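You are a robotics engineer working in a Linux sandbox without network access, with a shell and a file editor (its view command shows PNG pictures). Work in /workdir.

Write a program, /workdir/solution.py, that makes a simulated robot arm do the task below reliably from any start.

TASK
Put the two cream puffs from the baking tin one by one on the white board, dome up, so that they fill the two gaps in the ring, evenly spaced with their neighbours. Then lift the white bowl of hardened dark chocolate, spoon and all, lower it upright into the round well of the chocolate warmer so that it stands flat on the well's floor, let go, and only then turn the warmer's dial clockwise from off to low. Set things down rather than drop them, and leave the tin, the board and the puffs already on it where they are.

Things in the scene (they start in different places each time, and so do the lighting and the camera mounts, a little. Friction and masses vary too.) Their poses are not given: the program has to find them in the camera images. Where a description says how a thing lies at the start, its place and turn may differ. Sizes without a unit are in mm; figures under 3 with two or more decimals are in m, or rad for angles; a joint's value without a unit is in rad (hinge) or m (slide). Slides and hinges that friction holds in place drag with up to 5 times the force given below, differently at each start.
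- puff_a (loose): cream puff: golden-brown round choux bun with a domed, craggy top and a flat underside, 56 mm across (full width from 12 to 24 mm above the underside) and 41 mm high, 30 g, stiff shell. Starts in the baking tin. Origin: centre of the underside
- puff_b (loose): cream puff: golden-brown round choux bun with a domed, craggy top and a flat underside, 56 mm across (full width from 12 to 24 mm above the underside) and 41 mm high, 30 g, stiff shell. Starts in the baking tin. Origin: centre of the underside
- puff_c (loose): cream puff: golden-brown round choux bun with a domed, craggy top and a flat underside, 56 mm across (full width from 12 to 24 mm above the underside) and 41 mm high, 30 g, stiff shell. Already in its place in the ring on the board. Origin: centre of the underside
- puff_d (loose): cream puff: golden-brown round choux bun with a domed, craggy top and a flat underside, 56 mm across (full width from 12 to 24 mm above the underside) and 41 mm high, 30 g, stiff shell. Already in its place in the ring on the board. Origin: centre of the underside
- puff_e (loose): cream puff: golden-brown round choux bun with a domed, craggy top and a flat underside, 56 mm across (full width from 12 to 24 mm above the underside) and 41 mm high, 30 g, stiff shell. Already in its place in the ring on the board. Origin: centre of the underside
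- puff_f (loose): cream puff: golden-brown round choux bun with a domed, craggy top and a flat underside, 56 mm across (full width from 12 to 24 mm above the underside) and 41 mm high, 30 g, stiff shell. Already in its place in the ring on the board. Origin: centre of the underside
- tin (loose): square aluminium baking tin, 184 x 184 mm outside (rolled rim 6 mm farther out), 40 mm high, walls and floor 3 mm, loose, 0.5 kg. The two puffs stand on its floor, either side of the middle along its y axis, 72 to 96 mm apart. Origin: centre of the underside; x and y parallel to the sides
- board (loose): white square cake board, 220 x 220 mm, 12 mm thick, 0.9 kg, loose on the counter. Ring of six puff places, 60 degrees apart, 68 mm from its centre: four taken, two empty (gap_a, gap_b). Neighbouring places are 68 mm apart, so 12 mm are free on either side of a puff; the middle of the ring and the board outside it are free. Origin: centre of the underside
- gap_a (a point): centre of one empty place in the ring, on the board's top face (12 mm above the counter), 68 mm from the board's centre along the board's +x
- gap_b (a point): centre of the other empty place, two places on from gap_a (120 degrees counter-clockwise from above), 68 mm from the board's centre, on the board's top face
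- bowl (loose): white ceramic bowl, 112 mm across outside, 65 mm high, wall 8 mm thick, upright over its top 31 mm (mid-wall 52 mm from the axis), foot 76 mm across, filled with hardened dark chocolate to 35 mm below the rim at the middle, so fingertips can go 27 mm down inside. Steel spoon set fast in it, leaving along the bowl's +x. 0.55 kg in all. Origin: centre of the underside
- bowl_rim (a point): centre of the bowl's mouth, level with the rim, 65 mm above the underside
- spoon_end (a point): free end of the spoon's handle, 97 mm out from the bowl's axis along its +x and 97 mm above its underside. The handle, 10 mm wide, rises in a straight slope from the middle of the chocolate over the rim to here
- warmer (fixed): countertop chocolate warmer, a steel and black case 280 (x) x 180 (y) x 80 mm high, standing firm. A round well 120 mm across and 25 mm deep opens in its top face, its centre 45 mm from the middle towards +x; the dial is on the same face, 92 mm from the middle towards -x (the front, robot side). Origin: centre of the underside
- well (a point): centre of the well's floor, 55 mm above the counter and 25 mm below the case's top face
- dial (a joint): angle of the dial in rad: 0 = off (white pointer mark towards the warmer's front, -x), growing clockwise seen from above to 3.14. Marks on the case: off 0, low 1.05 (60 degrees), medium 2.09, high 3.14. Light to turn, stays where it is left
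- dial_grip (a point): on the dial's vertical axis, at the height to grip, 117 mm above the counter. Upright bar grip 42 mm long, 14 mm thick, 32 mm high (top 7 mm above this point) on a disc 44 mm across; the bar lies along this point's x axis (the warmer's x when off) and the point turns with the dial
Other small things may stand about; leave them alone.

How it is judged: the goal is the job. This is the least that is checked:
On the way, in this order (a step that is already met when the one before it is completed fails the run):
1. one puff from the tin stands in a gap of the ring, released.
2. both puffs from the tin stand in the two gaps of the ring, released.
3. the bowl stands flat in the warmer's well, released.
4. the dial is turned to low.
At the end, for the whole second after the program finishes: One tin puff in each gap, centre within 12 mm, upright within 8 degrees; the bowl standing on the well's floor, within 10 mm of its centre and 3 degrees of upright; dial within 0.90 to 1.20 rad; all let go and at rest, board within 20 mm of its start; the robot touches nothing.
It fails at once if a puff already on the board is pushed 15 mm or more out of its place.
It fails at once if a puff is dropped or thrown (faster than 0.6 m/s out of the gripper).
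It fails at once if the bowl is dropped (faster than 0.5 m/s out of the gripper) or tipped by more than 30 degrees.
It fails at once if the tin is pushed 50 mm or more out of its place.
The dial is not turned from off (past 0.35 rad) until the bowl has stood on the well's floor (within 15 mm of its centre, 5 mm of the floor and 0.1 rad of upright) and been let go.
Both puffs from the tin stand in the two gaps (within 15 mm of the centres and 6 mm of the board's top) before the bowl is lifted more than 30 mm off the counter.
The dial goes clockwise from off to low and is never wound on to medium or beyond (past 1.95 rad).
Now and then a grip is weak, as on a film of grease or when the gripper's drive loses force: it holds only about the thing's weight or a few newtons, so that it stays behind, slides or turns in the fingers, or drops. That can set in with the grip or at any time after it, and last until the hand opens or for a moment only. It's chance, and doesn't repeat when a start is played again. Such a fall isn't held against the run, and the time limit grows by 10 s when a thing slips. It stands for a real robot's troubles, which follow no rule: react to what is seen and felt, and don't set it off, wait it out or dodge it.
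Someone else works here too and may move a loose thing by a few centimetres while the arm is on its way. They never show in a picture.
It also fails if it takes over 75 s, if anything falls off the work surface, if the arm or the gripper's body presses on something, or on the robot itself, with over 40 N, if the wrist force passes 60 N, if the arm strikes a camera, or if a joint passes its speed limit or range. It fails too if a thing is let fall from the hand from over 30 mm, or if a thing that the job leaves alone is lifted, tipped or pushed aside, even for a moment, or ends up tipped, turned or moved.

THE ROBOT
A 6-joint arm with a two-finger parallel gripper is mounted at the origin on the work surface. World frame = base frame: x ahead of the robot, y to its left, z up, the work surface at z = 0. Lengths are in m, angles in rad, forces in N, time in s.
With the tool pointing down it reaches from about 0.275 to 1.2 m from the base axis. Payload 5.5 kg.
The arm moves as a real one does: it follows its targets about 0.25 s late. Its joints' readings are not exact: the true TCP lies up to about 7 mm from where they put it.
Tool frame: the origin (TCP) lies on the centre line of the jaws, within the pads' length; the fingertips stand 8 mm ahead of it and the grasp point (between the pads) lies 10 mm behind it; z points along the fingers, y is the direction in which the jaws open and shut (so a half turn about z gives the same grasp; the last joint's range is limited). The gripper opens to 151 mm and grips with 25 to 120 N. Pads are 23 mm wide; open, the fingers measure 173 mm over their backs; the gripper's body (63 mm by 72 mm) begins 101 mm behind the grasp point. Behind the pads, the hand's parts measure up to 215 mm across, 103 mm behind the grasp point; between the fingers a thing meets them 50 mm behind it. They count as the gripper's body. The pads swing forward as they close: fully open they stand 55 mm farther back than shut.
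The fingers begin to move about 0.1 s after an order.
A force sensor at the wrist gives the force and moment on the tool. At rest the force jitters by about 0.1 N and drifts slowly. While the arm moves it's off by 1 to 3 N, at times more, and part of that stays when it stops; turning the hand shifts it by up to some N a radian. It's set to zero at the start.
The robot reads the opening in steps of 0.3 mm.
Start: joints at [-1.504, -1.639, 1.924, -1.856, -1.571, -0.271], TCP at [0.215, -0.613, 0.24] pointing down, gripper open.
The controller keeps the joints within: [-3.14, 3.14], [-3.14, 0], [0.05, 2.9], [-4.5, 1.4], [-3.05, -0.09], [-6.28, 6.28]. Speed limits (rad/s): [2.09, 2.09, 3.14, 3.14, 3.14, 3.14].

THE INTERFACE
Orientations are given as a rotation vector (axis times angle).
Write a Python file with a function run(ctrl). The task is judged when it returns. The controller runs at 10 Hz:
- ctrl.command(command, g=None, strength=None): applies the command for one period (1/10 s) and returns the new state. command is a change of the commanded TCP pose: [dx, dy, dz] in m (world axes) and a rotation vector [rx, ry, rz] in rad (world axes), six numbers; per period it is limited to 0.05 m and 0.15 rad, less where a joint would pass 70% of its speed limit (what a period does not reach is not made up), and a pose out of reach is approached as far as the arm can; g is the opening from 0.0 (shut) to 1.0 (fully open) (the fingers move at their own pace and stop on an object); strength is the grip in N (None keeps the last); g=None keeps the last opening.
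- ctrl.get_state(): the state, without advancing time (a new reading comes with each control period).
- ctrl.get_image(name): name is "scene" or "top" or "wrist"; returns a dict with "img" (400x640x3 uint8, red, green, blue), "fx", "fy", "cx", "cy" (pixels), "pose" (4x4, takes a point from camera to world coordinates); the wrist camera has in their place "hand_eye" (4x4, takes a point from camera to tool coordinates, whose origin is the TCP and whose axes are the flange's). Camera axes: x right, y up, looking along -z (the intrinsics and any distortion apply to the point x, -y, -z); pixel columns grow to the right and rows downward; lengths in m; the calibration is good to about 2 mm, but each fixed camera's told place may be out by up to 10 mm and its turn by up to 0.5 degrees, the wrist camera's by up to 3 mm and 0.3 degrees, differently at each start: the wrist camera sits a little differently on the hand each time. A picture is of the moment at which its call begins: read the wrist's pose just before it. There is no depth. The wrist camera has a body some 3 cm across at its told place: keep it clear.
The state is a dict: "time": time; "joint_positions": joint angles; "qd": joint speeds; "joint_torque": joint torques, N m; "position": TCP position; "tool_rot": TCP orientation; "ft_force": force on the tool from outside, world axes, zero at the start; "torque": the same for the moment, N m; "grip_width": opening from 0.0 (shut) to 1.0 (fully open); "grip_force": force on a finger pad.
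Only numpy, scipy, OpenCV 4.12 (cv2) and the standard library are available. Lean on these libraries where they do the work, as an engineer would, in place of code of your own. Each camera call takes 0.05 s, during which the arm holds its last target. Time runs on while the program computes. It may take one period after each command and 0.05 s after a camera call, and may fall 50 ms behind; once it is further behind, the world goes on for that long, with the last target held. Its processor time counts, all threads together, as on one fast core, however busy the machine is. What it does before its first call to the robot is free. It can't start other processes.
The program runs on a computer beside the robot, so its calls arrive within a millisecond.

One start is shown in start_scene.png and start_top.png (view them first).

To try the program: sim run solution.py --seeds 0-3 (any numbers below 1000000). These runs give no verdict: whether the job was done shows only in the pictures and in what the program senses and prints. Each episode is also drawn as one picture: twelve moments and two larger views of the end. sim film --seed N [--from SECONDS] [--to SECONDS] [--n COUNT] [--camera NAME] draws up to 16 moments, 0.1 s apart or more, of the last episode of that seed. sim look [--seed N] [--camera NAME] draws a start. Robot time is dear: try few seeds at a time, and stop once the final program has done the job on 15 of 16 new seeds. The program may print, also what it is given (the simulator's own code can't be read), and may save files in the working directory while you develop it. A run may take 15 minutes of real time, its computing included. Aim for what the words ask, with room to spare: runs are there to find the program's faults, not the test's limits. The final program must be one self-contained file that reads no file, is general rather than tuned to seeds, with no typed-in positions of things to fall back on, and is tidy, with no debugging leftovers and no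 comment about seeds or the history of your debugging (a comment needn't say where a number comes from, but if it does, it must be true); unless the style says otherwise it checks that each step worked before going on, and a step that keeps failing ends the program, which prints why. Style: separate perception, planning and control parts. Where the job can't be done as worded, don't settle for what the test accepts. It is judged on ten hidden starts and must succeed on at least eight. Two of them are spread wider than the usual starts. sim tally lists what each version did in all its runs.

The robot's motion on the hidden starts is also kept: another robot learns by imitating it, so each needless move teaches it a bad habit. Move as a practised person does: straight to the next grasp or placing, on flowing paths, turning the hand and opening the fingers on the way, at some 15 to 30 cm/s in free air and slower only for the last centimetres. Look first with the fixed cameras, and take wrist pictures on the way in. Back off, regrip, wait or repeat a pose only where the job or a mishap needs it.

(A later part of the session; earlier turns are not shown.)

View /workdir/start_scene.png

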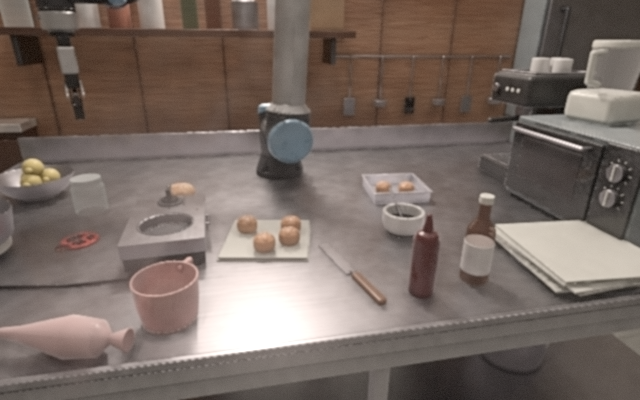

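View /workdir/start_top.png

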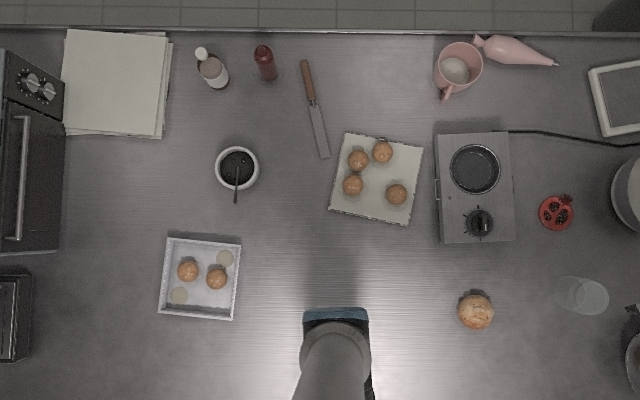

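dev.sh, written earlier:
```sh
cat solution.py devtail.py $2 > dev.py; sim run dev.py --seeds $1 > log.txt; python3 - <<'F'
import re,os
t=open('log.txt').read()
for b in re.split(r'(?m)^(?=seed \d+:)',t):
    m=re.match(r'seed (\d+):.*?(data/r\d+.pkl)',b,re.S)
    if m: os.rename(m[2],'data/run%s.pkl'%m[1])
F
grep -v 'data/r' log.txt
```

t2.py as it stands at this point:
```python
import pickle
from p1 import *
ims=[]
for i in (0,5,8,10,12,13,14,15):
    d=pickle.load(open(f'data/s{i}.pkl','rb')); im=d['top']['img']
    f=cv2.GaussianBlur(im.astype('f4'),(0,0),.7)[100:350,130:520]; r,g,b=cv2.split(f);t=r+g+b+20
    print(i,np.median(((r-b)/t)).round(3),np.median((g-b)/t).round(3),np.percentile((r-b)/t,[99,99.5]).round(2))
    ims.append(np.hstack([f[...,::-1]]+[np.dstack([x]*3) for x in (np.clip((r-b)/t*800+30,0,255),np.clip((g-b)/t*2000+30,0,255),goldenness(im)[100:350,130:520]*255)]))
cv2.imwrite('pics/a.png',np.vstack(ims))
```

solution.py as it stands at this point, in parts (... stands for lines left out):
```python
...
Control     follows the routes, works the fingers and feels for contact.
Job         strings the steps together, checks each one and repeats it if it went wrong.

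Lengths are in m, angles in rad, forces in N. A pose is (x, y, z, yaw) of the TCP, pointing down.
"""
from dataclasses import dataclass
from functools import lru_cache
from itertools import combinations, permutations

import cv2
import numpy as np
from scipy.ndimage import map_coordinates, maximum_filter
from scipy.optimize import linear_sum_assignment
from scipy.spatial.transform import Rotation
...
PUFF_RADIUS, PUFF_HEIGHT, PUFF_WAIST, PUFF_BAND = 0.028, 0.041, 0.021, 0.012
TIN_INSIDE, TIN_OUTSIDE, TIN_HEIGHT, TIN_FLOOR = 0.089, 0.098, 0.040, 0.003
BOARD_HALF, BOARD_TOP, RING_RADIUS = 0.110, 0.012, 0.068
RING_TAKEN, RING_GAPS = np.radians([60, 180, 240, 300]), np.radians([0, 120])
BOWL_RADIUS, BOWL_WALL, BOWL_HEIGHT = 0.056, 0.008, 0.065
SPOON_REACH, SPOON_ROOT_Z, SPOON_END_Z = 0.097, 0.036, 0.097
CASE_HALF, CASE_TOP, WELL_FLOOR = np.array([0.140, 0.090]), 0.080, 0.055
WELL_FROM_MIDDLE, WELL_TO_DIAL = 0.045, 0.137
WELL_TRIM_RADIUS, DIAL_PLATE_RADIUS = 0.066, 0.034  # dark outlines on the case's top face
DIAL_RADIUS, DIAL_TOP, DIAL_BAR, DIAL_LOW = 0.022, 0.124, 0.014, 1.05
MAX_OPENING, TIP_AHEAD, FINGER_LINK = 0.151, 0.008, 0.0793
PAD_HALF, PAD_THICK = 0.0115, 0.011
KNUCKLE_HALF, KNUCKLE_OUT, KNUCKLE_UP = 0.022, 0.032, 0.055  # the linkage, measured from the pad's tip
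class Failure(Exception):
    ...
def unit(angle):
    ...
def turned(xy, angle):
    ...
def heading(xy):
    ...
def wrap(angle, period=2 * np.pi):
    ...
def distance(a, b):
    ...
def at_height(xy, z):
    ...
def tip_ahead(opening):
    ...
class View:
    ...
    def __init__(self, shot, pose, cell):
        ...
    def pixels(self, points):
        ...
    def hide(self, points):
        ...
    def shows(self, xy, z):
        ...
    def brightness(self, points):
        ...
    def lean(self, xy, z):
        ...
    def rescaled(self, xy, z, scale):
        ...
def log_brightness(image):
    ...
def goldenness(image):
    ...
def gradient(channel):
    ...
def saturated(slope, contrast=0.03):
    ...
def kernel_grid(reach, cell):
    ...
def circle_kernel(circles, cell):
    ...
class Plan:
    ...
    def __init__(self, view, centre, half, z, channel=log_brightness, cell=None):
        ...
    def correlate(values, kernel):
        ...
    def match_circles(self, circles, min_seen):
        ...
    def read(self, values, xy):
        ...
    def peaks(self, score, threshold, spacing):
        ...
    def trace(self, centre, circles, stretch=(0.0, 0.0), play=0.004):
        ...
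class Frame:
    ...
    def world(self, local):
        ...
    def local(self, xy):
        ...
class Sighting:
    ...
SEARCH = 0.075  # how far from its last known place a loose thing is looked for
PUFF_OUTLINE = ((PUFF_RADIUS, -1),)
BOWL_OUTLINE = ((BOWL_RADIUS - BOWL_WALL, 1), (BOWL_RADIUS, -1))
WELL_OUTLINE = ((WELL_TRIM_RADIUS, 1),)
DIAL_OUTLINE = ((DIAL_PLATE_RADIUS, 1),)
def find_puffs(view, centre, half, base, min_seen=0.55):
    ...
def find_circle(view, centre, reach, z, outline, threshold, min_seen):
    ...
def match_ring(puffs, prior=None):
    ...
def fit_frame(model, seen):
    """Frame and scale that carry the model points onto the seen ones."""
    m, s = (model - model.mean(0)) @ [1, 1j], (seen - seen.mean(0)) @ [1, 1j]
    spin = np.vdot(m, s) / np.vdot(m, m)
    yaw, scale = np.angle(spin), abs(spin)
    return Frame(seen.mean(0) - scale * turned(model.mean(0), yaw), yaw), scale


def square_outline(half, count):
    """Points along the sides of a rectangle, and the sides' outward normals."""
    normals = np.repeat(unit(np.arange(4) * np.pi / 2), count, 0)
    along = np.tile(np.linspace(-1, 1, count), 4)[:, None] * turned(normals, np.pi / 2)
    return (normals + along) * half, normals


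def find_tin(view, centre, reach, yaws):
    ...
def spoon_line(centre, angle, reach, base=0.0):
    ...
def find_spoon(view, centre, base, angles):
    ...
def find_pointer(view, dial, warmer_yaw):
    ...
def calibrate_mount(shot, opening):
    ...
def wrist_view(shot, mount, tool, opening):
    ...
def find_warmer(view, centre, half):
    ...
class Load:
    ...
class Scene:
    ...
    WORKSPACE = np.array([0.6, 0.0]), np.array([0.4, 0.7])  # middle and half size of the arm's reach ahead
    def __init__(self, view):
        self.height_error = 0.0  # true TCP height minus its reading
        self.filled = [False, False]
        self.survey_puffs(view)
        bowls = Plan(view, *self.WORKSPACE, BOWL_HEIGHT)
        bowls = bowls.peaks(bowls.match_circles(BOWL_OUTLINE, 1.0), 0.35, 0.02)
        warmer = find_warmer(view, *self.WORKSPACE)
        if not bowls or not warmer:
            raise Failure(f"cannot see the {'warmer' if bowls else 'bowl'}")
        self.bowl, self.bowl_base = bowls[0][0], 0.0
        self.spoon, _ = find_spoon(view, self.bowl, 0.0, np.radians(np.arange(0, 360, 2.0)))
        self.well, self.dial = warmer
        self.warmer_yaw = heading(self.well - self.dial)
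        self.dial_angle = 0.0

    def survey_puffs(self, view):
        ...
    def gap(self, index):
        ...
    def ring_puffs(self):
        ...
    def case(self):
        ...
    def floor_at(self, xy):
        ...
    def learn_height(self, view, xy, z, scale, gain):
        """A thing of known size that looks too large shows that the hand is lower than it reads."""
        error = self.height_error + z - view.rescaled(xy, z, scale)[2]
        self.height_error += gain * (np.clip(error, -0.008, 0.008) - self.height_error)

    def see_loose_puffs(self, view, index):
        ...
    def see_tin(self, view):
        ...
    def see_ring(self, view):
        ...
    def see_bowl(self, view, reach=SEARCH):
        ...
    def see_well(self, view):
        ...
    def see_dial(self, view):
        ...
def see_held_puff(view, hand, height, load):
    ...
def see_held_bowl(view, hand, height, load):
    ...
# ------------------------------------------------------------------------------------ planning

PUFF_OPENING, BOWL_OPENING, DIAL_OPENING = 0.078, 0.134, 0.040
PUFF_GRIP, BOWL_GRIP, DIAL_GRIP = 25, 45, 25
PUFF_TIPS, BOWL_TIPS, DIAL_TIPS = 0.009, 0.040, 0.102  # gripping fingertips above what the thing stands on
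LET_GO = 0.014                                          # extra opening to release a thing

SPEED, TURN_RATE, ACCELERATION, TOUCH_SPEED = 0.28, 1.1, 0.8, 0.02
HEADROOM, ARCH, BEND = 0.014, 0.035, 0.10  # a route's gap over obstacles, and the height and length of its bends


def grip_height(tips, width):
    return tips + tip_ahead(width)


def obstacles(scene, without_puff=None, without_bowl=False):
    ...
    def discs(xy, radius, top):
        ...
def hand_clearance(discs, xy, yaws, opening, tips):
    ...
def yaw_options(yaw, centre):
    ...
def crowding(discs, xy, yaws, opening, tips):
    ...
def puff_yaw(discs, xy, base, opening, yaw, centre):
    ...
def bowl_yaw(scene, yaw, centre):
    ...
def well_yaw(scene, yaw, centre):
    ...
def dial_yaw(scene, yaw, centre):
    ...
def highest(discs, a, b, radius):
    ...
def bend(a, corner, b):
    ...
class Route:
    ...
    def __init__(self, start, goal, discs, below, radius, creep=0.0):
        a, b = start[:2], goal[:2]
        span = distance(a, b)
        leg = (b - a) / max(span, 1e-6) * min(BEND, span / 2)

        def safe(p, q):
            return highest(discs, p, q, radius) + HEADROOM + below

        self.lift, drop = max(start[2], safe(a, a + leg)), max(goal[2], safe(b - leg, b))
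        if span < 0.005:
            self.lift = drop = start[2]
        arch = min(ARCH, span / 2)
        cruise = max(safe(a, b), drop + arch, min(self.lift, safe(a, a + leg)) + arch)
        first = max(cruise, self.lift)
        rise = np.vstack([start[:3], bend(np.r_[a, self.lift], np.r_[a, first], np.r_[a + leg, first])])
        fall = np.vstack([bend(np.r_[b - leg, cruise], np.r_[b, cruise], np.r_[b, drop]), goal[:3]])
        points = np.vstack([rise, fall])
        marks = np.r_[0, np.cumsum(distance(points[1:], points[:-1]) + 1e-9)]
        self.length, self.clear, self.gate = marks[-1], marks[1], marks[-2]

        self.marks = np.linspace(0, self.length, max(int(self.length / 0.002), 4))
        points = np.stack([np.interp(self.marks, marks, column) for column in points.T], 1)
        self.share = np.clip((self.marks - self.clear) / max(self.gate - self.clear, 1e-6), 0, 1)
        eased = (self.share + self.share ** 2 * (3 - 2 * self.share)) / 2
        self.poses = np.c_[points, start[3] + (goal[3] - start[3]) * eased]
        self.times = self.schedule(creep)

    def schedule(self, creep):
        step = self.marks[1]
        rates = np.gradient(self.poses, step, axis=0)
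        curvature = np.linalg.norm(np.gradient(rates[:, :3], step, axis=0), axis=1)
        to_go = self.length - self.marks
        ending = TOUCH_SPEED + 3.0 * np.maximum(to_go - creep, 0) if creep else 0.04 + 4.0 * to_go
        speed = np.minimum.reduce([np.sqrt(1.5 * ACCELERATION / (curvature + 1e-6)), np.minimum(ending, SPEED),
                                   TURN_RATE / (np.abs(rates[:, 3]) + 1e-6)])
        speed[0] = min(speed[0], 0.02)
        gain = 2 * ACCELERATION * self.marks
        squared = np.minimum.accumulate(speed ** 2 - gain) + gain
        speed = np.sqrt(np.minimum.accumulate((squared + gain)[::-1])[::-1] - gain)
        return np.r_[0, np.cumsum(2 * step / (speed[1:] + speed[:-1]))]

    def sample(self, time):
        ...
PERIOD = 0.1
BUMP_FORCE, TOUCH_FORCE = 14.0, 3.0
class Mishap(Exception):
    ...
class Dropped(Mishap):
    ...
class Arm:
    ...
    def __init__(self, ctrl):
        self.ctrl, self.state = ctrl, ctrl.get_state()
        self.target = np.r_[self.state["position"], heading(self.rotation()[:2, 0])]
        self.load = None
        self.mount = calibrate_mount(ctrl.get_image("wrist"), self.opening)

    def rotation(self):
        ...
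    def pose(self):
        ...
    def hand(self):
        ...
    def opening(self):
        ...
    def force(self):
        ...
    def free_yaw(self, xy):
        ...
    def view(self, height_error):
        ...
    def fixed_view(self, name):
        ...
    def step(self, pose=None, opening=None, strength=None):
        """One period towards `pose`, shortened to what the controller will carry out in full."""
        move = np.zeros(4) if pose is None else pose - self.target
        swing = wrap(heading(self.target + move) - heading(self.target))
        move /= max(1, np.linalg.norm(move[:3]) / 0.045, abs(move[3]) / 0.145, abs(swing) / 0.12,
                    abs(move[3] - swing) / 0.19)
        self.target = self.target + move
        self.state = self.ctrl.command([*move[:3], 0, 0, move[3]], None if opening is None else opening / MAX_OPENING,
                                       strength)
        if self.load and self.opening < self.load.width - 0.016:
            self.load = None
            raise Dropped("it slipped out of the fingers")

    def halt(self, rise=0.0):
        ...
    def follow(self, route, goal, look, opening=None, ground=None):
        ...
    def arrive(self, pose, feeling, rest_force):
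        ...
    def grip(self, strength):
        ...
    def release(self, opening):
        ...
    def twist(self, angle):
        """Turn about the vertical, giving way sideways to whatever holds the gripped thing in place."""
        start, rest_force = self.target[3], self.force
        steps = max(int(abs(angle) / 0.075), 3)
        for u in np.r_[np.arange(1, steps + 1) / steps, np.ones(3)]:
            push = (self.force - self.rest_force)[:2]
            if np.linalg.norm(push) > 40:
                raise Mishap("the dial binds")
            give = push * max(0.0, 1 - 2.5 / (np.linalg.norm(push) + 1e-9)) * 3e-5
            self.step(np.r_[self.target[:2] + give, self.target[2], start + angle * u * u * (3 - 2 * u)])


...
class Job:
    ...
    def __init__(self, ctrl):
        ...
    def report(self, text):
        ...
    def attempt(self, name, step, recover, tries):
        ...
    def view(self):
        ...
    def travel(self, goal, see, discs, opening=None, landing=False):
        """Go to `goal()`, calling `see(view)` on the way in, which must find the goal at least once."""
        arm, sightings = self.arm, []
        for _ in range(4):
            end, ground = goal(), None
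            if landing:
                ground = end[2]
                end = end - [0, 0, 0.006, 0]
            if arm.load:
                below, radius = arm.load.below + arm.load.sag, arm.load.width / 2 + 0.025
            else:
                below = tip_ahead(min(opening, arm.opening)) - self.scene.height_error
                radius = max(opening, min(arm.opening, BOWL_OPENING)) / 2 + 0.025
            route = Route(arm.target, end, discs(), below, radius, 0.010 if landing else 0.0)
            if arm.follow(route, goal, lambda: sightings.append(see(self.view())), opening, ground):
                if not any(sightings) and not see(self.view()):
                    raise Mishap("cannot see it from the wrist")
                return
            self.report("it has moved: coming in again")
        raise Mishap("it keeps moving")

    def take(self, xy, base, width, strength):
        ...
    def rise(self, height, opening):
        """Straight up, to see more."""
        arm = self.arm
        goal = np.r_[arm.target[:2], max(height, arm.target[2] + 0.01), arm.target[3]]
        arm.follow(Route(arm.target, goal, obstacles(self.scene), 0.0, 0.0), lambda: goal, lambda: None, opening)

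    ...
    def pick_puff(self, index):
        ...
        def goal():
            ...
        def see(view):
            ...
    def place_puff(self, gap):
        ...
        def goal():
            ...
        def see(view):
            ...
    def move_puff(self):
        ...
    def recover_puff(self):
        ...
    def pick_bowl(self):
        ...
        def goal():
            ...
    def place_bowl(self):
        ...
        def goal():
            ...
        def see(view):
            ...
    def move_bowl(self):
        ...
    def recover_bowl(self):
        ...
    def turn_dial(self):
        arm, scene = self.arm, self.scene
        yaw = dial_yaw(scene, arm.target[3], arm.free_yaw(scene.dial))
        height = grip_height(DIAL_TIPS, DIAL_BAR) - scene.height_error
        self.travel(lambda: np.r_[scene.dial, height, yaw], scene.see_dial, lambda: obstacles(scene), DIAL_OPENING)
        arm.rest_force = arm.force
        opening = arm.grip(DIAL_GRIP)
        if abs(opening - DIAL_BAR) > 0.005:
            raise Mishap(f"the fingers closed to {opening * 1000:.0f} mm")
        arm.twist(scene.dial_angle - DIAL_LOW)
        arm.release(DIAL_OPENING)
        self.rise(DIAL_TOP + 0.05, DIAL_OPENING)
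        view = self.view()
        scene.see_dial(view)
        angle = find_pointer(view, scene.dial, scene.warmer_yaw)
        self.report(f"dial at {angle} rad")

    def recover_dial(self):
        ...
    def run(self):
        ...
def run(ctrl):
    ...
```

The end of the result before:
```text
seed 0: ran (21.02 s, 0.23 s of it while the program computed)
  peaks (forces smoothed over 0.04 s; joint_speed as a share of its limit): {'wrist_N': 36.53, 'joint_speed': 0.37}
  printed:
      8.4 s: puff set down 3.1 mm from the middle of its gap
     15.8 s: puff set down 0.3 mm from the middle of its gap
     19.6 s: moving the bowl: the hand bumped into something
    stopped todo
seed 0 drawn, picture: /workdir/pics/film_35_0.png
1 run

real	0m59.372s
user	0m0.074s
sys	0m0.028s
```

```bash
cd /workdir; cat > show.py <<'E'
import pickle,sys,numpy as np,cv2
np.set_printoptions(precision=4,suppress=True,linewidth=220)
log,pics,mount=pickle.load(open(f'data/run{sys.argv[1]}.pkl','rb'))
a,b=float(sys.argv[2]),float(sys.argv[3]); mode=sys.argv[4] if len(sys.argv)>4 else 'lp'
if 'l' in mode:
  last=None
  for c,g,s,t in log:
    v=0 if last is None else np.linalg.norm(s['position']-last['position'])/(s['time']-last['time']); last=s
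    if a<=s['time']<=b: print('%.2f'%s['time'],(t[:3]*1e3).round(1),'%.2f'%t[3],(s['position']*1e3).round(1),'v%.2f w%.1f gf%.0f'%(v,s['grip_width']*151,s['grip_force']),s['ft_force'].round(1))
P=[p for p in pics if a<=p[1]['time']<=b and p[3]]
if 'p' in mode:
  for n,s,im,sc,ld in P: print('%.2f'%s['time'],n,s['position'].round(3),'dz%.1f'%(sc['height_error']*1e3),'L',np.ravel(sc['loose']),'R',sc['board']['xy'],'%.3f'%sc['board']['yaw'],'B',sc['bowl'],'%.2f'%sc['spoon'],'W',sc['well'],sc['dial'],ld and (ld['offset'],round(float(ld['sag']),4)))
ims=[cv2.putText(p[2]['img'][...,::-1].copy(),'%.2f'%p[1]['time'],(5,20),0,.7,(0,255,0)) for p in P]
if len(ims)>12: ims=[ims[int(i)] for i in np.linspace(0,len(ims)-1,12)]
while len(ims)%3: ims.append(ims[0]*0)
if ims: cv2.imwrite('pics/a.png',cv2.resize(np.vstack([np.hstack(ims[j:j+3]) for j in range(0,len(ims),3)]),None,fx=.75,fy=.75,interpolation=cv2.INTER_AREA))
E
python3 show.py 0 0 9.5 l; python3 show.py 0 17.5 22 l;python3 show.py 0 0 22 p
```

View /workdir/pics/a.png

```text
0.42 [ 217.  -607.5  240. ] -1.23 [ 215.5 -613.1  240. ] v0.00 w150.9 gf0 [-0.3 -0.5  0.3]
0.53 [ 220.7 -594.   240. ] -1.23 [ 216. -611.  240.] v0.02 w141.1 gf0 [-0.4 -0.9 -1. ]
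0.62 [ 226.4 -572.7  240. ] -1.23 [ 217.8 -604.7  240. ] v0.07 w127.1 gf0 [-1.1 -1.  -0.6]
0.72 [ 233.7 -546.   240. ] -1.23 [ 221.2 -592.4  240.1] v0.13 w109.8 gf0 [-1.4 -2.2 -0.4]
0.82 [ 239.8 -523.7  240. ] -1.23 [ 226.3 -574.5  240.3] v0.19 w89.7 gf0 [-1.3 -1.   0.1]
0.93 [ 244.4 -506.7  237.8] -1.23 [ 232.1 -553.8  240.5] v0.21 w77.9 gf0 [-0.2 -0.4 -1.2]
1.02 [ 250.6 -483.7  232.7] -1.23 [ 237.6 -533.6  239.8] v0.21 w77.9 gf0 [1.7 0.8 0.3]
1.12 [ 257.8 -457.2  226.8] -1.23 [ 243.4 -512.8  237.5] v0.22 w77.9 gf0 [-0.4  0.4  0.1]
1.23 [ 265.  -430.8  221. ] -1.23 [ 249.7 -490.   233.7] v0.24 w77.9 gf0 [ 0.3 -0.2 -0.1]
1.32 [ 272.2 -404.4  215.2] -1.23 [ 256.5 -465.5  228.9] v0.26 w77.9 gf0 [-1.5  0.1 -0.4]
1.43 [ 279.4 -378.   209.3] -1.23 [ 263.6 -440.   223.6] v0.27 w77.9 gf0 [ 0.  -0.5 -1.8]
1.52 [ 286.5 -351.5  203.5] -1.23 [ 270.8 -414.   218. ] v0.27 w77.9 gf0 [-0.9  0.8  0.5]
1.62 [ 293.7 -325.1  197.6] -1.23 [ 278.1 -387.8  212.3] v0.28 w77.9 gf0 [0.2 1.2 1.2]
1.73 [ 300.9 -298.7  191.8] -1.23 [ 285.3 -361.5  206.5] v0.28 w77.9 gf0 [ 0.6  1.1 -0.7]
1.82 [ 308.1 -272.3  186. ] -1.23 [ 292.6 -335.1  200.6] v0.28 w77.9 gf0 [-0.   0.3  0.1]
1.93 [ 315.3 -245.8  180.1] -1.23 [ 299.9 -308.7  194.7] v0.28 w77.9 gf0 [ 1.5  0.6 -0.1]
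2.02 [ 322.5 -219.4  174.3] -1.23 [ 307.2 -282.3  188.8] v0.28 w77.9 gf0 [ 0.9  0.4 -0.9]
2.12 [ 329.6 -193.   168.4] -1.23 [ 314.5 -255.9  182.9] v0.28 w77.9 gf0 [-1.3  0.4  0.1]
2.23 [ 336.8 -166.6  162.6] -1.23 [ 321.8 -229.6  176.9] v0.28 w77.9 gf0 [-1.2 -0.6  0.4]
2.33 [ 344.  -140.1  156.8] -1.23 [ 329.1 -203.2  171. ] v0.28 w77.9 gf0 [0.1 1.4 0.6]
2.42 [ 351.2 -113.7  150.9] -1.23 [ 336.4 -176.8  165.1] v0.28 w77.9 gf0 [-0.1  0.2 -1.1]
2.52 [358.4 -87.3 145.1] -1.23 [ 343.6 -150.6  159.2] v0.28 w77.9 gf0 [-1.7 -0.5 -0. ]
2.62 [365.6 -60.9 139.2] -1.23 [ 350.8 -124.3  153.3] v0.28 w77.9 gf0 [ 0.1 -0.5 -0.2]
2.73 [372.7 -34.4 133.4] -1.23 [358.  -98.  147.4] v0.28 w77.9 gf0 [ 0.7  1.  -2. ]
2.83 [379.9  -8.  127.5] -1.23 [365.2 -71.7 141.5] v0.28 w77.9 gf0 [-0.5  0.8  0.3]
2.92 [387.1  18.4 121.7] -1.23 [372.4 -45.5 135.7] v0.28 w77.9 gf0 [ 1.5 -0.3 -0.4]
3.02 [394.3  44.8 115.9] -1.23 [379.6 -19.3 129.9] v0.28 w77.9 gf0 [-0.4 -1.7  2. ]
3.12 [401.5  71.3 110. ] -1.23 [386.7   7.  124.2] v0.28 w77.9 gf0 [-0.1  0.1 -0.6]
3.23 [408.6  97.7 104.2] -1.23 [393.9  33.2 118.5] v0.28 w77.9 gf0 [-0.4 -1.6  0.6]
3.33 [415.8 124.1  98.3] -1.23 [401.   59.5 112.7] v0.28 w77.9 gf0 [ 1.3 -1.6 -0.6]
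3.42 [422.4 148.2  93. ] -1.23 [408.1  85.8 107.1] v0.28 w77.9 gf0 [-1.1 -0.   0.7]
3.52 [427.4 166.6  90.7] -1.23 [414.9 111.3 101.5] v0.27 w77.9 gf0 [ 0.9  0.6 -1.3]
3.67 [437.6 204.   88.1] -1.23 [423.1 144.   95.2] v0.23 w77.9 gf0 [-1.8 -1.3 -0.4]
3.77 [444.6 230.1  82.2] -1.23 [429.4 166.7  92.4] v0.24 w77.9 gf0 [ 0.  -1.4  0.8]
3.92 [450.5 253.5  64.6] -1.23 [439.2 202.3  87. ] v0.25 w77.9 gf0 [-0.8  0.8  0.1]
4.03 [450.8 255.4  47.5] -1.23 [444.6 222.8  79.3] v0.23 w77.9 gf0 [-0.4  2.5  1.1]
4.17 [449.  255.   28.3] -1.23 [448.9 242.9  61.7] v0.18 w77.9 gf0 [0.1 0.  0.5]
4.28 [448.3 254.8  20.6] -1.23 [449.7 249.2  48.7] v0.14 w77.9 gf0 [0.5 0.4 0.4]
4.42 [447.7 254.9  14.9] -1.23 [449.  253.   31.9] v0.11 w77.9 gf0 [-0.9  0.4 -0.9]
4.53 [447.3 255.   14.9] -1.23 [448.4 254.   24.4] v0.08 w77.9 gf0 [ 0.2  0.7 -0.6]
4.62 [447.3 255.   14.9] -1.23 [447.9 254.5  19.7] v0.05 w77.9 gf0 [-0.1 -0.2 -0.5]
4.72 [447.3 255.   14.9] -1.23 [447.6 254.7  17.2] v0.03 w77.9 gf0 [-0.2  0.2 -0.2]
4.83 [447.3 255.   14.9] -1.23 [447.4 254.9  16. ] v0.01 w77.9 gf0 [-0.3  0.1 -0.5]
4.92 [447.3 255.   14.9] -1.23 [447.4 254.9  15.4] v0.01 w63.7 gf0 [-0.2  0.1 -0.4]
5.03 [447.3 255.   14.9] -1.23 [447.8 255.   15.5] v0.00 w54.8 gf25 [-1.7 -0.2  7.1]
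5.12 [447.3 255.   14.9] -1.23 [447.8 255.   15.5] v0.00 w54.8 gf25 [-2.9 -0.5 10. ]
5.22 [447.3 255.   20.9] -1.23 [447.8 255.   15.6] v0.00 w54.8 gf26 [0.8 0.  2. ]
5.33 [447.3 255.   34.9] -1.23 [447.2 254.9  17.2] v0.02 w54.8 gf26 [-0.3  0.2 -2.4]
5.42 [447.3 255.   56.9] -1.23 [447.1 254.9  23.6] v0.06 w54.8 gf26 [-0.6  0.2 -2.1]
5.53 [448.1 253.6  79.3] -1.23 [447.4 254.9  35.9] v0.12 w54.8 gf26 [-0.4 -0.3 -0.3]
5.62 [454.2 244.1  95.5] -1.22 [448.3 254.3  52.7] v0.17 w54.8 gf26 [-1.2  1.  -0.7]
5.72 [466.3 224.8 107. ] -1.20 [451.  250.6  70.4] v0.18 w54.8 gf26 [0.4 0.1 1.1]
5.83 [480.9 201.6 112.5] -1.18 [457.2 241.3  86.1] v0.19 w54.8 gf26 [-0.4  0.2  0.7]
5.92 [495.7 177.9 114.3] -1.16 [466.9 226.2  98. ] v0.21 w54.8 gf26 [0.4 0.8 2.3]
6.03 [510.6 154.2 114.5] -1.13 [479.  207.2 105.8] v0.24 w54.8 gf26 [-0.6  1.3  1.5]
6.12 [525.6 130.5 114.5] -1.10 [492.6 186.  110.2] v0.26 w54.8 gf26 [-0.7  0.9  0.1]
6.22 [540.5 106.8 114.5] -1.07 [506.8 163.5 112.5] v0.27 w54.8 gf26 [-1.6 -1.6  0.4]
6.33 [555.4  83.1 114.5] -1.04 [521.4 140.4 113.6] v0.27 w54.8 gf26 [-1.8 -0.7  1.6]
6.42 [570.3  59.4 114.5] -1.02 [536.1 117.  114.2] v0.28 w54.8 gf26 [-1.9  0.1 -1.5]
6.53 [585.2  35.7 114.4] -0.99 [550.9  93.4 114.5] v0.28 w54.8 gf26 [-1.5 -1.6 -0.7]
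6.67 [605.9  -0.9 111.4] -0.96 [571.6  60.1 114.5] v0.26 w54.8 gf26 [-0.4  0.5  0.3]
6.78 [619.2 -24.1 105. ] -0.94 [585.7  36.7 113.6] v0.27 w54.8 gf26 [-0.9 -0.1 -0.4]
6.92 [630.4 -41.7  86.9] -0.89 [605.9   2.1 109. ] v0.27 w54.8 gf26 [-1.5  0.1  2. ]
7.03 [631.  -42.4  70.8] -0.87 [616.5 -16.1 101.4] v0.22 w54.8 gf26 [ 0.5 -1.9  0.7]
7.17 [631.2 -43.   53. ] -0.87 [625.9 -32.8  84.3] v0.17 w54.8 gf26 [-0.5  0.1  0.6]
7.28 [631.2 -43.2  44.9] -0.87 [628.9 -38.   72. ] v0.14 w54.8 gf26 [-0.2 -0.8 -1.1]
7.42 [631.2 -43.2  36.5] -0.87 [630.4 -41.5  55.9] v0.11 w54.8 gf26 [-1.   0.4 -0.5]
7.53 [631.2 -43.2  32.7] -0.87 [630.9 -42.4  47.7] v0.08 w54.8 gf26 [ 0.1  0.7 -0.7]
7.62 [631.1 -43.2  29.9] -0.87 [631.  -42.8  41. ] v0.07 w54.8 gf26 [-0.5  0.4 -1.5]
7.72 [631.1 -43.2  27.7] -0.87 [631.  -43.   35.9] v0.05 w54.8 gf26 [-0.7  0.7 -1.2]
7.83 [631.1 -43.2  25.7] -0.87 [631.1 -43.1  32.2] v0.04 w54.8 gf26 [-0.1  0.5 -0.7]
7.92 [631.1 -43.2  23.7] -0.87 [631.1 -43.1  29.3] v0.03 w54.8 gf26 [-0.2  0.9  0.1]
8.03 [631.1 -43.2  21.7] -0.87 [631.1 -43.2  26.9] v0.02 w54.8 gf26 [-0.3  0.2 -0.7]
8.12 [631.1 -43.2  19.7] -0.87 [631.3 -43.2  24.9] v0.02 w54.8 gf28 [-4.5  1.9 22.4]
8.22 [631.3 -43.2  24.9] -0.87 [632.9 -43.9  24.7] v0.02 w54.8 gf29 [-7.4  2.7 39. ]
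8.32 [631.3 -43.2  24.9] -0.87 [633.1 -43.9  24.9] v0.00 w54.8 gf28 [-0.8 -0.2 20.8]
8.43 [631.3 -43.2  24.9] -0.87 [631.5 -43.3  24. ] v0.02 w68.2 gf0 [-0.8  0.1 -0.1]
8.57 [631.3 -43.2  30.9] -0.87 [631.3 -43.2  24.7] v0.00 w68.7 gf0 [-0.4  0.  -0.7]
8.68 [631.3 -43.2  44.9] -0.87 [631.2 -43.2  27. ] v0.02 w68.7 gf0 [-0.3 -0.3 -1.4]
8.78 [631.3 -43.2  65.7] -0.87 [631.1 -43.2  33.5] v0.07 w68.7 gf0 [ 1.3 -0.  -1.5]
8.88 [629.7 -39.8  81.9] -0.88 [631.3 -43.1  45.4] v0.12 w68.7 gf0 [-0.7 -0.  -1.9]
8.97 [622.8 -25.4  93.8] -0.89 [631.  -41.8  60.1] v0.15 w77.9 gf0 [-0.  -2.2  1.1]
9.07 [611.6  -2.  100.9] -0.92 [628.4 -35.9  74.4] v0.16 w77.9 gf0 [-0.  -2.2  0.9]
9.18 [599.5  23.1 103.9] -0.95 [622.6 -23.2  86.2] v0.18 w77.9 gf0 [ 0.2 -1.4  0.4]
9.28 [587.4  48.3 104.6] -0.98 [614.   -4.7  94.6] v0.22 w77.9 gf0 [ 0.3 -0.8  1.2]
9.38 [575.3  73.5 104.6] -1.02 [603.8  17.2  99.7] v0.25 w77.9 gf0 [-0.4 -0.6  0.8]
9.47 [563.2  98.8 104.6] -1.06 [592.5  40.9 102.3] v0.26 w77.9 gf0 [-0.  -1.2  1.1]
17.57 [631.1 184.9 148.7] -3.19 [624.8 118.  149.6] v0.28 w134.1 gf0 [-0.4  1.  -1.8]
17.68 [634.3 212.5 145.7] -3.20 [628.1 145.7 149.4] v0.28 w134.1 gf0 [-1.3  1.1 -0.2]
17.82 [636.6 246.3 133.1] -3.22 [632.5 184.4 147.4] v0.26 w134.1 gf0 [ 1.  -1.1  0.9]
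17.93 [636.8 255.  119.3] -3.22 [634.9 208.6 142.6] v0.25 w134.1 gf0 [0.5 1.4 1.3]
18.07 [636.5 255.3  86.6] -3.22 [636.6 236.3 129.3] v0.21 w134.1 gf0 [0.1 1.9 1.5]
18.18 [636.4 255.2  64.2] -3.22 [637.4 245.9 114. ] v0.18 w134.1 gf0 [-0.3 -0.7 -0.4]
18.32 [636.3 255.3  43.3] -3.22 [637.1 252.2  85.4] v0.20 w134.1 gf0 [ 0.7 -0.3  1.1]
18.43 [636.3 255.3  35. ] -3.22 [637.  253.8  68.3] v0.17 w134.1 gf0 [-0.9  0.   0.4]
18.57 [636.2 255.4  27.9] -3.22 [636.5 254.8  48.1] v0.13 w134.1 gf0 [-0.5 -0.2 -0.2]
18.68 [636.2 255.6  27.9] -3.22 [636.4 255.1  39.3] v0.09 w134.1 gf0 [ 0.5 -0.4 -0.8]
18.77 [636.2 255.6  27.9] -3.22 [636.2 255.3  33.6] v0.06 w134.1 gf0 [ 0.3 -0.6 -0.1]
18.88 [636.2 255.6  27.9] -3.22 [636.1 255.4  30.7] v0.03 w134.1 gf0 [ 0.3 -0.4 -0.5]
18.98 [636.2 255.6  27.9] -3.22 [636.2 255.5  29.3] v0.01 w134.1 gf0 [ 0.3 -1.1 -0.4]
19.07 [636.2 255.6  27.9] -3.22 [636.1 255.5  28.5] v0.01 w119.8 gf0 [ 0.5 -1.2 -0.7]
19.18 [636.2 255.6  27.9] -3.22 [636.9 255.7  28.9] v0.01 w109.5 gf62 [-2.3  0.8 12. ]
19.27 [636.2 255.6  27.9] -3.22 [636.9 255.7  28.9] v0.00 w109.5 gf62 [-3.3 -0.4 13.4]
19.38 [636.2 255.6  33.9] -3.22 [636.9 255.7  29. ] v0.00 w109.5 gf62 [2.3 0.4 1.8]
19.48 [636.1 255.5  47.9] -3.22 [635.6 255.5  29.9] v0.02 w109.2 gf64 [-0.4 -0.8 -8.6]
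19.57 [635.6 255.5  32.9] -3.22 [635.5 255.4  35. ] v0.05 w109.2 gf64 [ 0.8 -0.7 -5.2]
3.52 wrist [0.415 0.111 0.102] dz0.0 L [0.4514 0.255  0.4461 0.3431] R [ 0.5814 -0.085 ] -1.406 B [0.6397 0.2576] 5.62 W [ 0.6178 -0.3372] [ 0.4801 -0.3413] None
3.77 wrist [0.429 0.167 0.092] dz0.0 L [0.4514 0.255  0.4461 0.3431] R [ 0.5814 -0.085 ] -1.406 B [0.6397 0.2576] 5.62 W [ 0.6178 -0.3372] [ 0.4801 -0.3413] None
4.03 wrist [0.445 0.223 0.079] dz0.0 L [0.4507 0.2555 0.4461 0.3431] R [ 0.5814 -0.085 ] -1.406 B [0.6397 0.2576] 5.62 W [ 0.6178 -0.3372] [ 0.4801 -0.3413] None
4.28 wrist [0.45  0.249 0.049] dz0.0 L [0.4478 0.2547 0.4461 0.3431] R [ 0.5814 -0.085 ] -1.406 B [0.6397 0.2576] 5.62 W [ 0.6178 -0.3372] [ 0.4801 -0.3413] None
6.53 wrist [0.551 0.093 0.114] dz0.0 L [0.4461 0.3431] R [ 0.5814 -0.085 ] -1.406 B [0.6397 0.2576] 5.62 W [ 0.6178 -0.3372] [ 0.4801 -0.3413] (array([-0.0001,  0.    ]), 0.0)
6.78 wrist [0.586 0.037 0.114] dz0.0 L [0.4461 0.3431] R [ 0.5775 -0.0865] -1.406 B [0.6397 0.2576] 5.62 W [ 0.6178 -0.3372] [ 0.4801 -0.3413] (array([-0.0012,  0.    ]), 0.0)
7.03 wrist [ 0.617 -0.016  0.101] dz-1.5 L [0.4461 0.3431] R [ 0.5782 -0.0851] -1.390 B [0.6397 0.2576] 5.62 W [ 0.6178 -0.3372] [ 0.4801 -0.3413] (array([-0.0013,  0.    ]), 0.0)
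7.28 wrist [ 0.629 -0.038  0.072] dz-2.0 L [0.4461 0.3431] R [ 0.5781 -0.0858] -1.408 B [0.6397 0.2576] 5.62 W [ 0.6178 -0.3372] [ 0.4801 -0.3413] (array([-0.0008,  0.    ]), 0.0)
8.43 wrist [ 0.632 -0.043  0.024] dz-2.3 L [0.4461 0.3431] R [ 0.578  -0.0856] -1.413 B [0.6397 0.2576] 5.62 W [ 0.6178 -0.3372] [ 0.4801 -0.3413] None
10.28 wrist [0.497 0.241 0.104] dz-2.3 L [0.4461 0.3431] R [ 0.577 -0.086] -1.413 B [0.6397 0.2576] 5.62 W [ 0.6178 -0.3372] [ 0.4801 -0.3413] None
10.53 wrist [0.469 0.299 0.096] dz-2.3 L [0.4461 0.3431] R [ 0.577 -0.086] -1.413 B [0.6397 0.2576] 5.62 W [ 0.6178 -0.3372] [ 0.4801 -0.3413] None
10.78 wrist [0.45  0.333 0.074] dz-2.3 L [0.4412 0.3393] R [ 0.577 -0.086] -1.413 B [0.6397 0.2576] 5.62 W [ 0.6178 -0.3372] [ 0.4801 -0.3413] None
11.03 wrist [0.444 0.339 0.047] dz-2.3 L [0.4423 0.3418] R [ 0.577 -0.086] -1.413 B [0.6397 0.2576] 5.62 W [ 0.6178 -0.3372] [ 0.4801 -0.3413] None
13.88 wrist [ 0.546 -0.007  0.115] dz-2.3 L [] R [ 0.577 -0.086] -1.413 B [0.6397 0.2576] 5.62 W [ 0.6178 -0.3372] [ 0.4801 -0.3413] (array([0.0001, 0.    ]), 0.0)
14.12 wrist [ 0.565 -0.07   0.113] dz-4.0 L [] R [ 0.5782 -0.0864] -1.394 B [0.6397 0.2576] 5.62 W [ 0.6178 -0.3372] [ 0.4801 -0.3413] (array([-0.001,  0.   ]), 0.0)
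14.38 wrist [ 0.583 -0.127  0.099] dz-4.0 L [] R [ 0.5785 -0.0881] -1.407 B [0.6397 0.2576] 5.62 W [ 0.6178 -0.3372] [ 0.4801 -0.3413] (array([0.0021, 0.    ]), 0.0)
15.82 wrist [ 0.591 -0.155  0.024] dz-3.1 L [] R [ 0.5782 -0.088 ] -1.406 B [0.6397 0.2576] 5.62 W [ 0.6178 -0.3372] [ 0.4801 -0.3413] None
17.68 wrist [0.628 0.146 0.149] dz-3.1 L [] R [ 0.578  -0.0873] -1.400 B [0.6397 0.2576] 5.62 W [ 0.6178 -0.3372] [ 0.4801 -0.3413] None
17.93 wrist [0.635 0.209 0.143] dz-1.7 L [] R [ 0.578  -0.0873] -1.400 B [0.6363 0.2551] 5.62 W [ 0.6178 -0.3372] [ 0.4801 -0.3413] None
18.18 wrist [0.637 0.246 0.114] dz-1.3 L [] R [ 0.578  -0.0873] -1.400 B [0.6363 0.2551] 5.65 W [ 0.6178 -0.3372] [ 0.4801 -0.3413] None
18.43 wrist [0.637 0.254 0.068] dz-1.2 L [] R [ 0.578  -0.0873] -1.400 B [0.6363 0.2553] 5.65 W [ 0.6178 -0.3372] [ 0.4801 -0.3413] None
19.57 scene [0.636 0.255 0.035] dz-1.3 L [] R [ 0.578  -0.0873] -1.400 B [0.6362 0.2556] 5.62 W [ 0.6178 -0.3372] [ 0.4801 -0.3413] (array([0.0007, 0.    ]), 0.0)
19.62 top [0.636 0.255 0.037] dz-1.3 L [] R [ 0.578  -0.0873] -1.400 B [0.6362 0.2556] 5.62 W [ 0.6178 -0.3372] [ 0.4801 -0.3413] (array([0.0007, 0.    ]), 0.0)
19.68 wrist [0.636 0.255 0.036] dz-1.3 L [] R [ 0.578  -0.0873] -1.400 B [0.6362 0.2556] 5.62 W [ 0.6178 -0.3372] [ 0.4801 -0.3413] (array([0.0007, 0.    ]), 0.0)
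```

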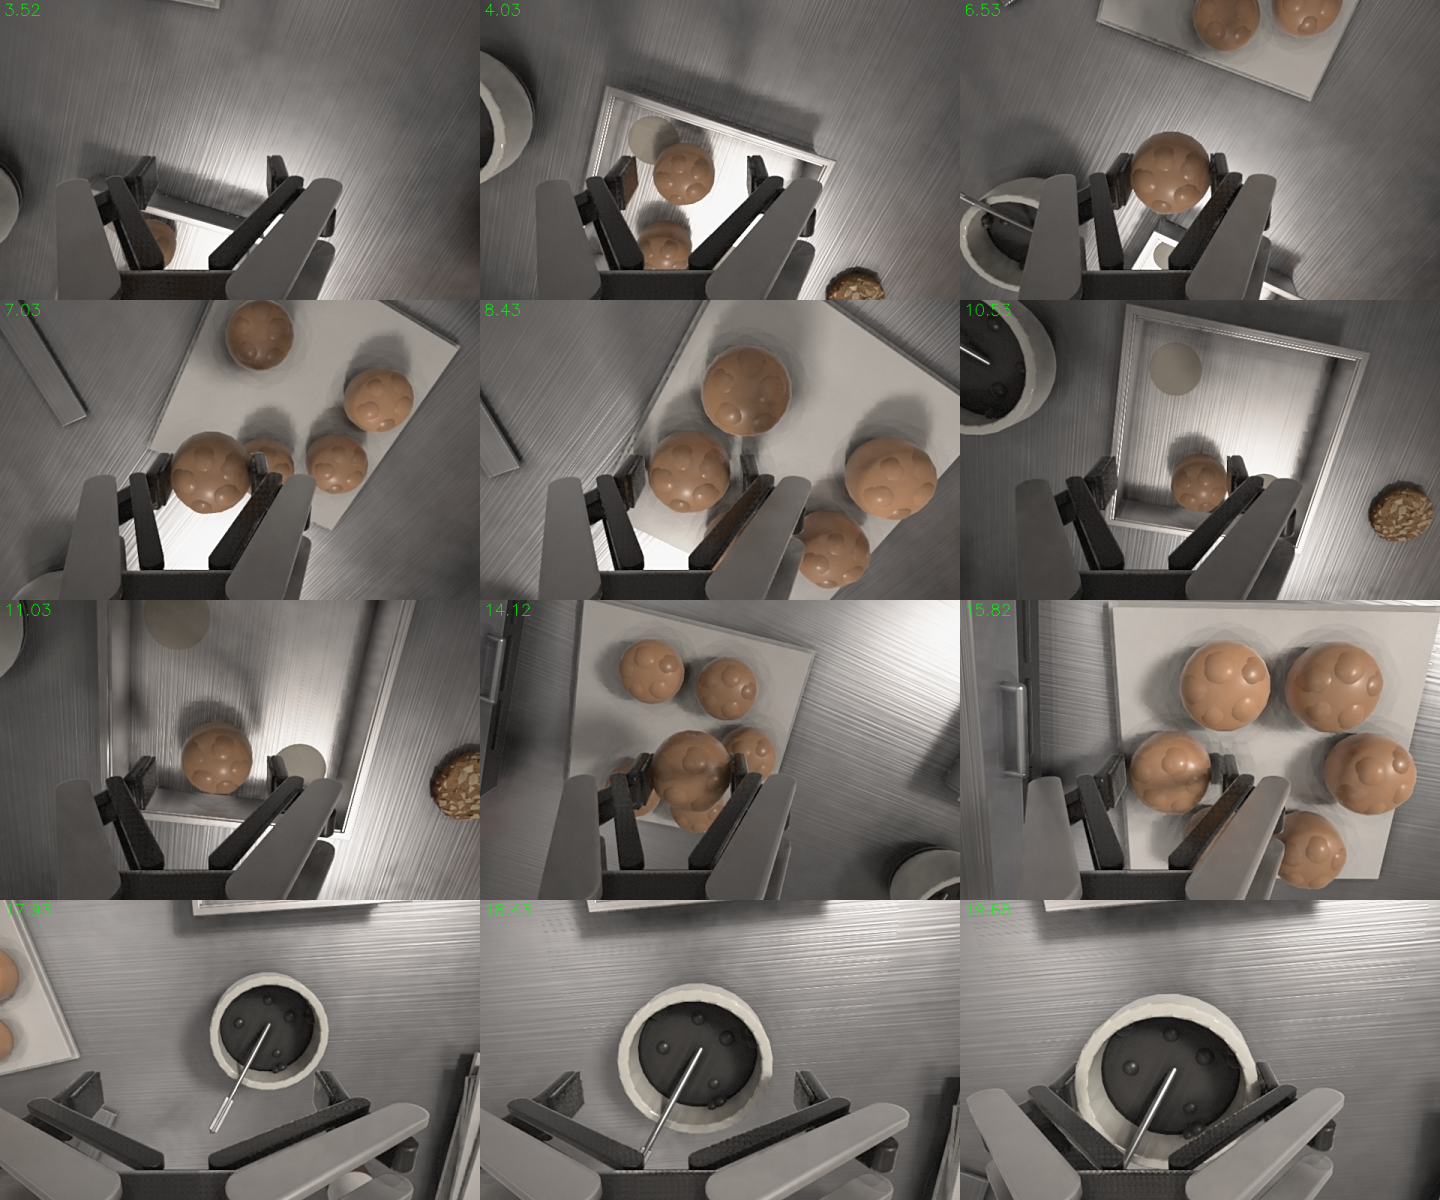

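```bash
cd /workdir; python3 - <<'E'
s=open('solution.py').read()
def rep(a,b,n=1):
    global s
    assert s.count(a)>=1,a
    s=s.replace(a,b)
rep("0.28, 1.1, 0.8, 0.02","0.28, 1.1, 0.8, 0.010")
rep("HEADROOM, ARCH, BEND = 0.014, 0.035, 0.10  # a route's gap over obstacles, and the height and length of its bends",
"HEADROOM, TRAIL = 0.014, 0.012  # a route's gap over obstacles, and more on the way down, where the arm cuts the bend\nARCH, BEND = 0.035, 0.10        # height and length of a route's bends")
rep("max(goal[2], safe(b - leg, b))","max(goal[2], safe(b - leg, b) + TRAIL)")
rep("""        rise = np.vstack([start[:3], bend(np.r_[a, self.lift], np.r_[a, first], np.r_[a + leg, first])])""",
"""        out = leg if first > self.lift else 0.0
        rise = np.vstack([start[:3], bend(np.r_[a, self.lift], np.r_[a, first], np.r_[a + out, first])])""")
rep("self.lift","lift")
rep("TOUCH_SPEED + 3.0 *","TOUCH_SPEED + 4.0 *")
a=s.index("    def halt(");b=s.index("    def grip(")
s=s[:a]+'''    def halt(self):
        """Stop where the arm is: pull the target back by as much as it ran ahead, then let it rest there."""
        here = self.pose
        self.step(here + np.clip(here - self.target, -0.004, 0.004) * [1, 1, 1, 0])
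        self.step(here)

    def follow(self, route, goal, look, opening=None, ground=None):
        """Follow the route, bending it towards `goal()` as `look()` improves on that on the way in.

        The last descent begins only once `look()` has found the goal and the route has been bent to it.
        With `ground`, the height at which the load should land, it ends on feeling it do so.
        Returns false if the goal moved too late to be reached without rising again.
        """
        planned, shift, wanted = goal(), np.zeros(4), np.zeros(4)
        clock, elapsed, unseen, forces = 0.0, PERIOD, 0, [self.rest_force] * 3
        seen = look is None
        for tick in count(1):
            astray = np.linalg.norm((wanted - shift) * [1, 1, 0, 0.05])
            if clock > route.gate_time and astray > 0.008:
                self.halt()
                return False
            shift += 0.6 * (wanted - shift) * min(1, 0.025 / max(astray, 1e-9))
            hold = clock <= route.gate_time and (astray > 0.005 or not seen)
            clock += min(elapsed, 0.6 * (route.gate_time - clock)) if hold else elapsed
            pose, mark, share = route.sample(clock)
            self.step(pose + share * shift, opening if mark >= route.clear else None)

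            self.rest_force = np.median(forces[-7:], axis=0)
            forces.append(self.force)
            push = self.force - self.rest_force
            if ground is not None and self.pose[2] < ground + 0.012 and push[2] > TOUCH_FORCE:
                self.halt()
                return True
            if tick > 2 and np.linalg.norm(push) > BUMP_FORCE:
                self.halt()
                raise Mishap("the hand bumped into something")
            if clock >= route.times[-1] and distance(self.pose[:3], self.target[:3]) < (0.001 if ground else 0.004):
                return True
            if clock > route.times[-1] + 1.0:
                raise Mishap("the arm does not get there")

            elapsed = PERIOD
            near = distance(self.pose[:2], planned[:2]) < 0.16 and share > 0.3
            if look and near and tick % 2 == 0 and route.length - mark > (0.014 if ground else 0.0):
                seen = look() or seen
                wanted, elapsed = (goal() - planned) * [1, 1, 0, 1], 1.5 * PERIOD
                unseen += not seen and clock > route.gate_time - 0.05
                if unseen > 3:
                    raise Mishap("cannot see it from the wrist")

'''+s[b:]
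rep("import combinations, permutations","import combinations, count, permutations")
rep("def square_outline(half, count):","def square_outline(half, n):");rep("np.pi / 2), count, 0)","np.pi / 2), n, 0)");rep("np.linspace(-1, 1, count)","np.linspace(-1, 1, n)")
rep("self.length, self.clear, self.gate = marks[-1], marks[1], marks[-2]","self.length, self.clear, gate = marks[-1], marks[1], marks[-2]")
rep("max(self.gate - self.clear, 1e-6)","max(gate - self.clear, 1e-6)")
rep("        self.times = self.schedule(creep)\n","        self.times = self.schedule(creep)\n        self.gate_time = np.interp(gate, self.marks, self.times)\n")
rep("        self.load = None\n        self.mount","        self.load, self.rest_force = None, self.force\n        self.mount")
rep("arm, sightings = self.arm, []","arm = self.arm")
rep("""            if arm.follow(route, goal, lambda: sightings.append(see(self.view())), opening, ground):
                if not any(sightings) and not see(self.view()):
                    raise Mishap("cannot see it from the wrist")
""","""            if arm.follow(route, goal, lambda: see(self.view()), opening, ground):
""")
rep("lambda: goal, lambda: None, opening","lambda: goal, None, opening")
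rep("end - [0, 0, 0.006, 0]","end - [0, 0, 0.005, 0]");rep("0.010 if landing","0.008 if landing")
rep("        arm.rest_force = arm.force\n","")
rep("start, rest_force = self.target[3], self.force","start = self.target[3]")
rep("* 3e-5","* 2e-5")
open('solution.py','w').write(s)
E
bash dev.sh 0-1; python3 show.py 0 7.5 9 l;  python3 show.py 0 23 40 lp
```

View /workdir/pics/a.png

```text
seed 0: ran (10.85 s, 0.25 s of it while the program computed)
  peaks (forces smoothed over 0.04 s; joint_speed as a share of its limit): {'wrist_N': 52.81, 'joint_speed': 0.42}
  printed:
      5.5 s: puff set down inf mm from the middle of its gap
      7.2 s: it has moved: coming in again
      9.4 s: placing a puff: the hand bumped into something
    stopped todo
seed 1: ran (31.52 s, 0.28 s of it while the program computed)
  peaks (forces smoothed over 0.04 s; joint_speed as a share of its limit): {'wrist_N': 24.79, 'joint_speed': 0.38}
  printed:
      4.4 s: it has moved: coming in again
      9.6 s: puff set down inf mm from the middle of its gap
     16.5 s: puff set down 67.2 mm from the middle of its gap
     24.1 s: bowl set down 0.9 mm from the middle of the well, 0.1
     30.0 s: dial at 1.0351231110632004 rad
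seed 0 drawn, picture: /workdir/pics/film_37_0.png
seed 1 drawn, picture: /workdir/pics/film_37_1.png
2 run
7.50 [442.8 340.2  47.5] -1.07 [442.9 340.1  40.8] v0.03 w77.9 gf0 [-0.1  0.6  0.2]
7.60 [442.8 340.2  49.8] -0.96 [442.8 340.1  43.7] v0.03 w77.9 gf0 [ 0.   0.5 -0.9]
7.75 [442.7 340.4  51.3] -0.82 [442.9 340.2  47.3] v0.02 w77.9 gf0 [-0.9  0.5  0.2]
7.85 [442.6 340.6  52.5] -0.67 [442.8 340.3  49. ] v0.02 w77.9 gf0 [0.5 0.3 0.3]
8.00 [442.5 340.8  52.8] -0.53 [442.7 340.4  51.1] v0.01 w77.9 gf0 [-1.2 -0.2 -0.1]
8.10 [442.4 341.   52.7] -0.38 [442.7 340.6  51.9] v0.01 w77.9 gf0 [-0.3  0.3  0.3]
8.25 [442.3 341.1  52.1] -0.24 [442.5 340.8  52.4] v0.00 w77.9 gf0 [-0.4 -0.8 -0.1]
8.35 [442.1 341.3  51.4] -0.09 [442.4 341.   52.4] v0.00 w77.9 gf0 [-1.4 -1.3  0.5]
8.50 [441.9 341.3  50.4] 0.05 [442.2 341.1  51.9] v0.00 w77.9 gf0 [-0.5  0.2 -0.2]
8.60 [441.8 341.3  49.3] 0.20 [442.2 341.2  51.3] v0.01 w77.9 gf0 [-0.3 -1.  -0.9]
8.75 [441.6 341.3  46.5] 0.34 [442.  341.3  50.1] v0.01 w77.9 gf0 [0.5 0.3 0.3]
8.85 [441.4 341.2  43.1] 0.49 [441.9 341.3  48.8] v0.01 w77.9 gf0 [-1.8  0.3 -0.9]
9.00 [441.1 341.1  39.2] 0.63 [441.6 341.2  45.6] v0.02 w77.9 gf0 [-1.1 -1.3  1. ]
```

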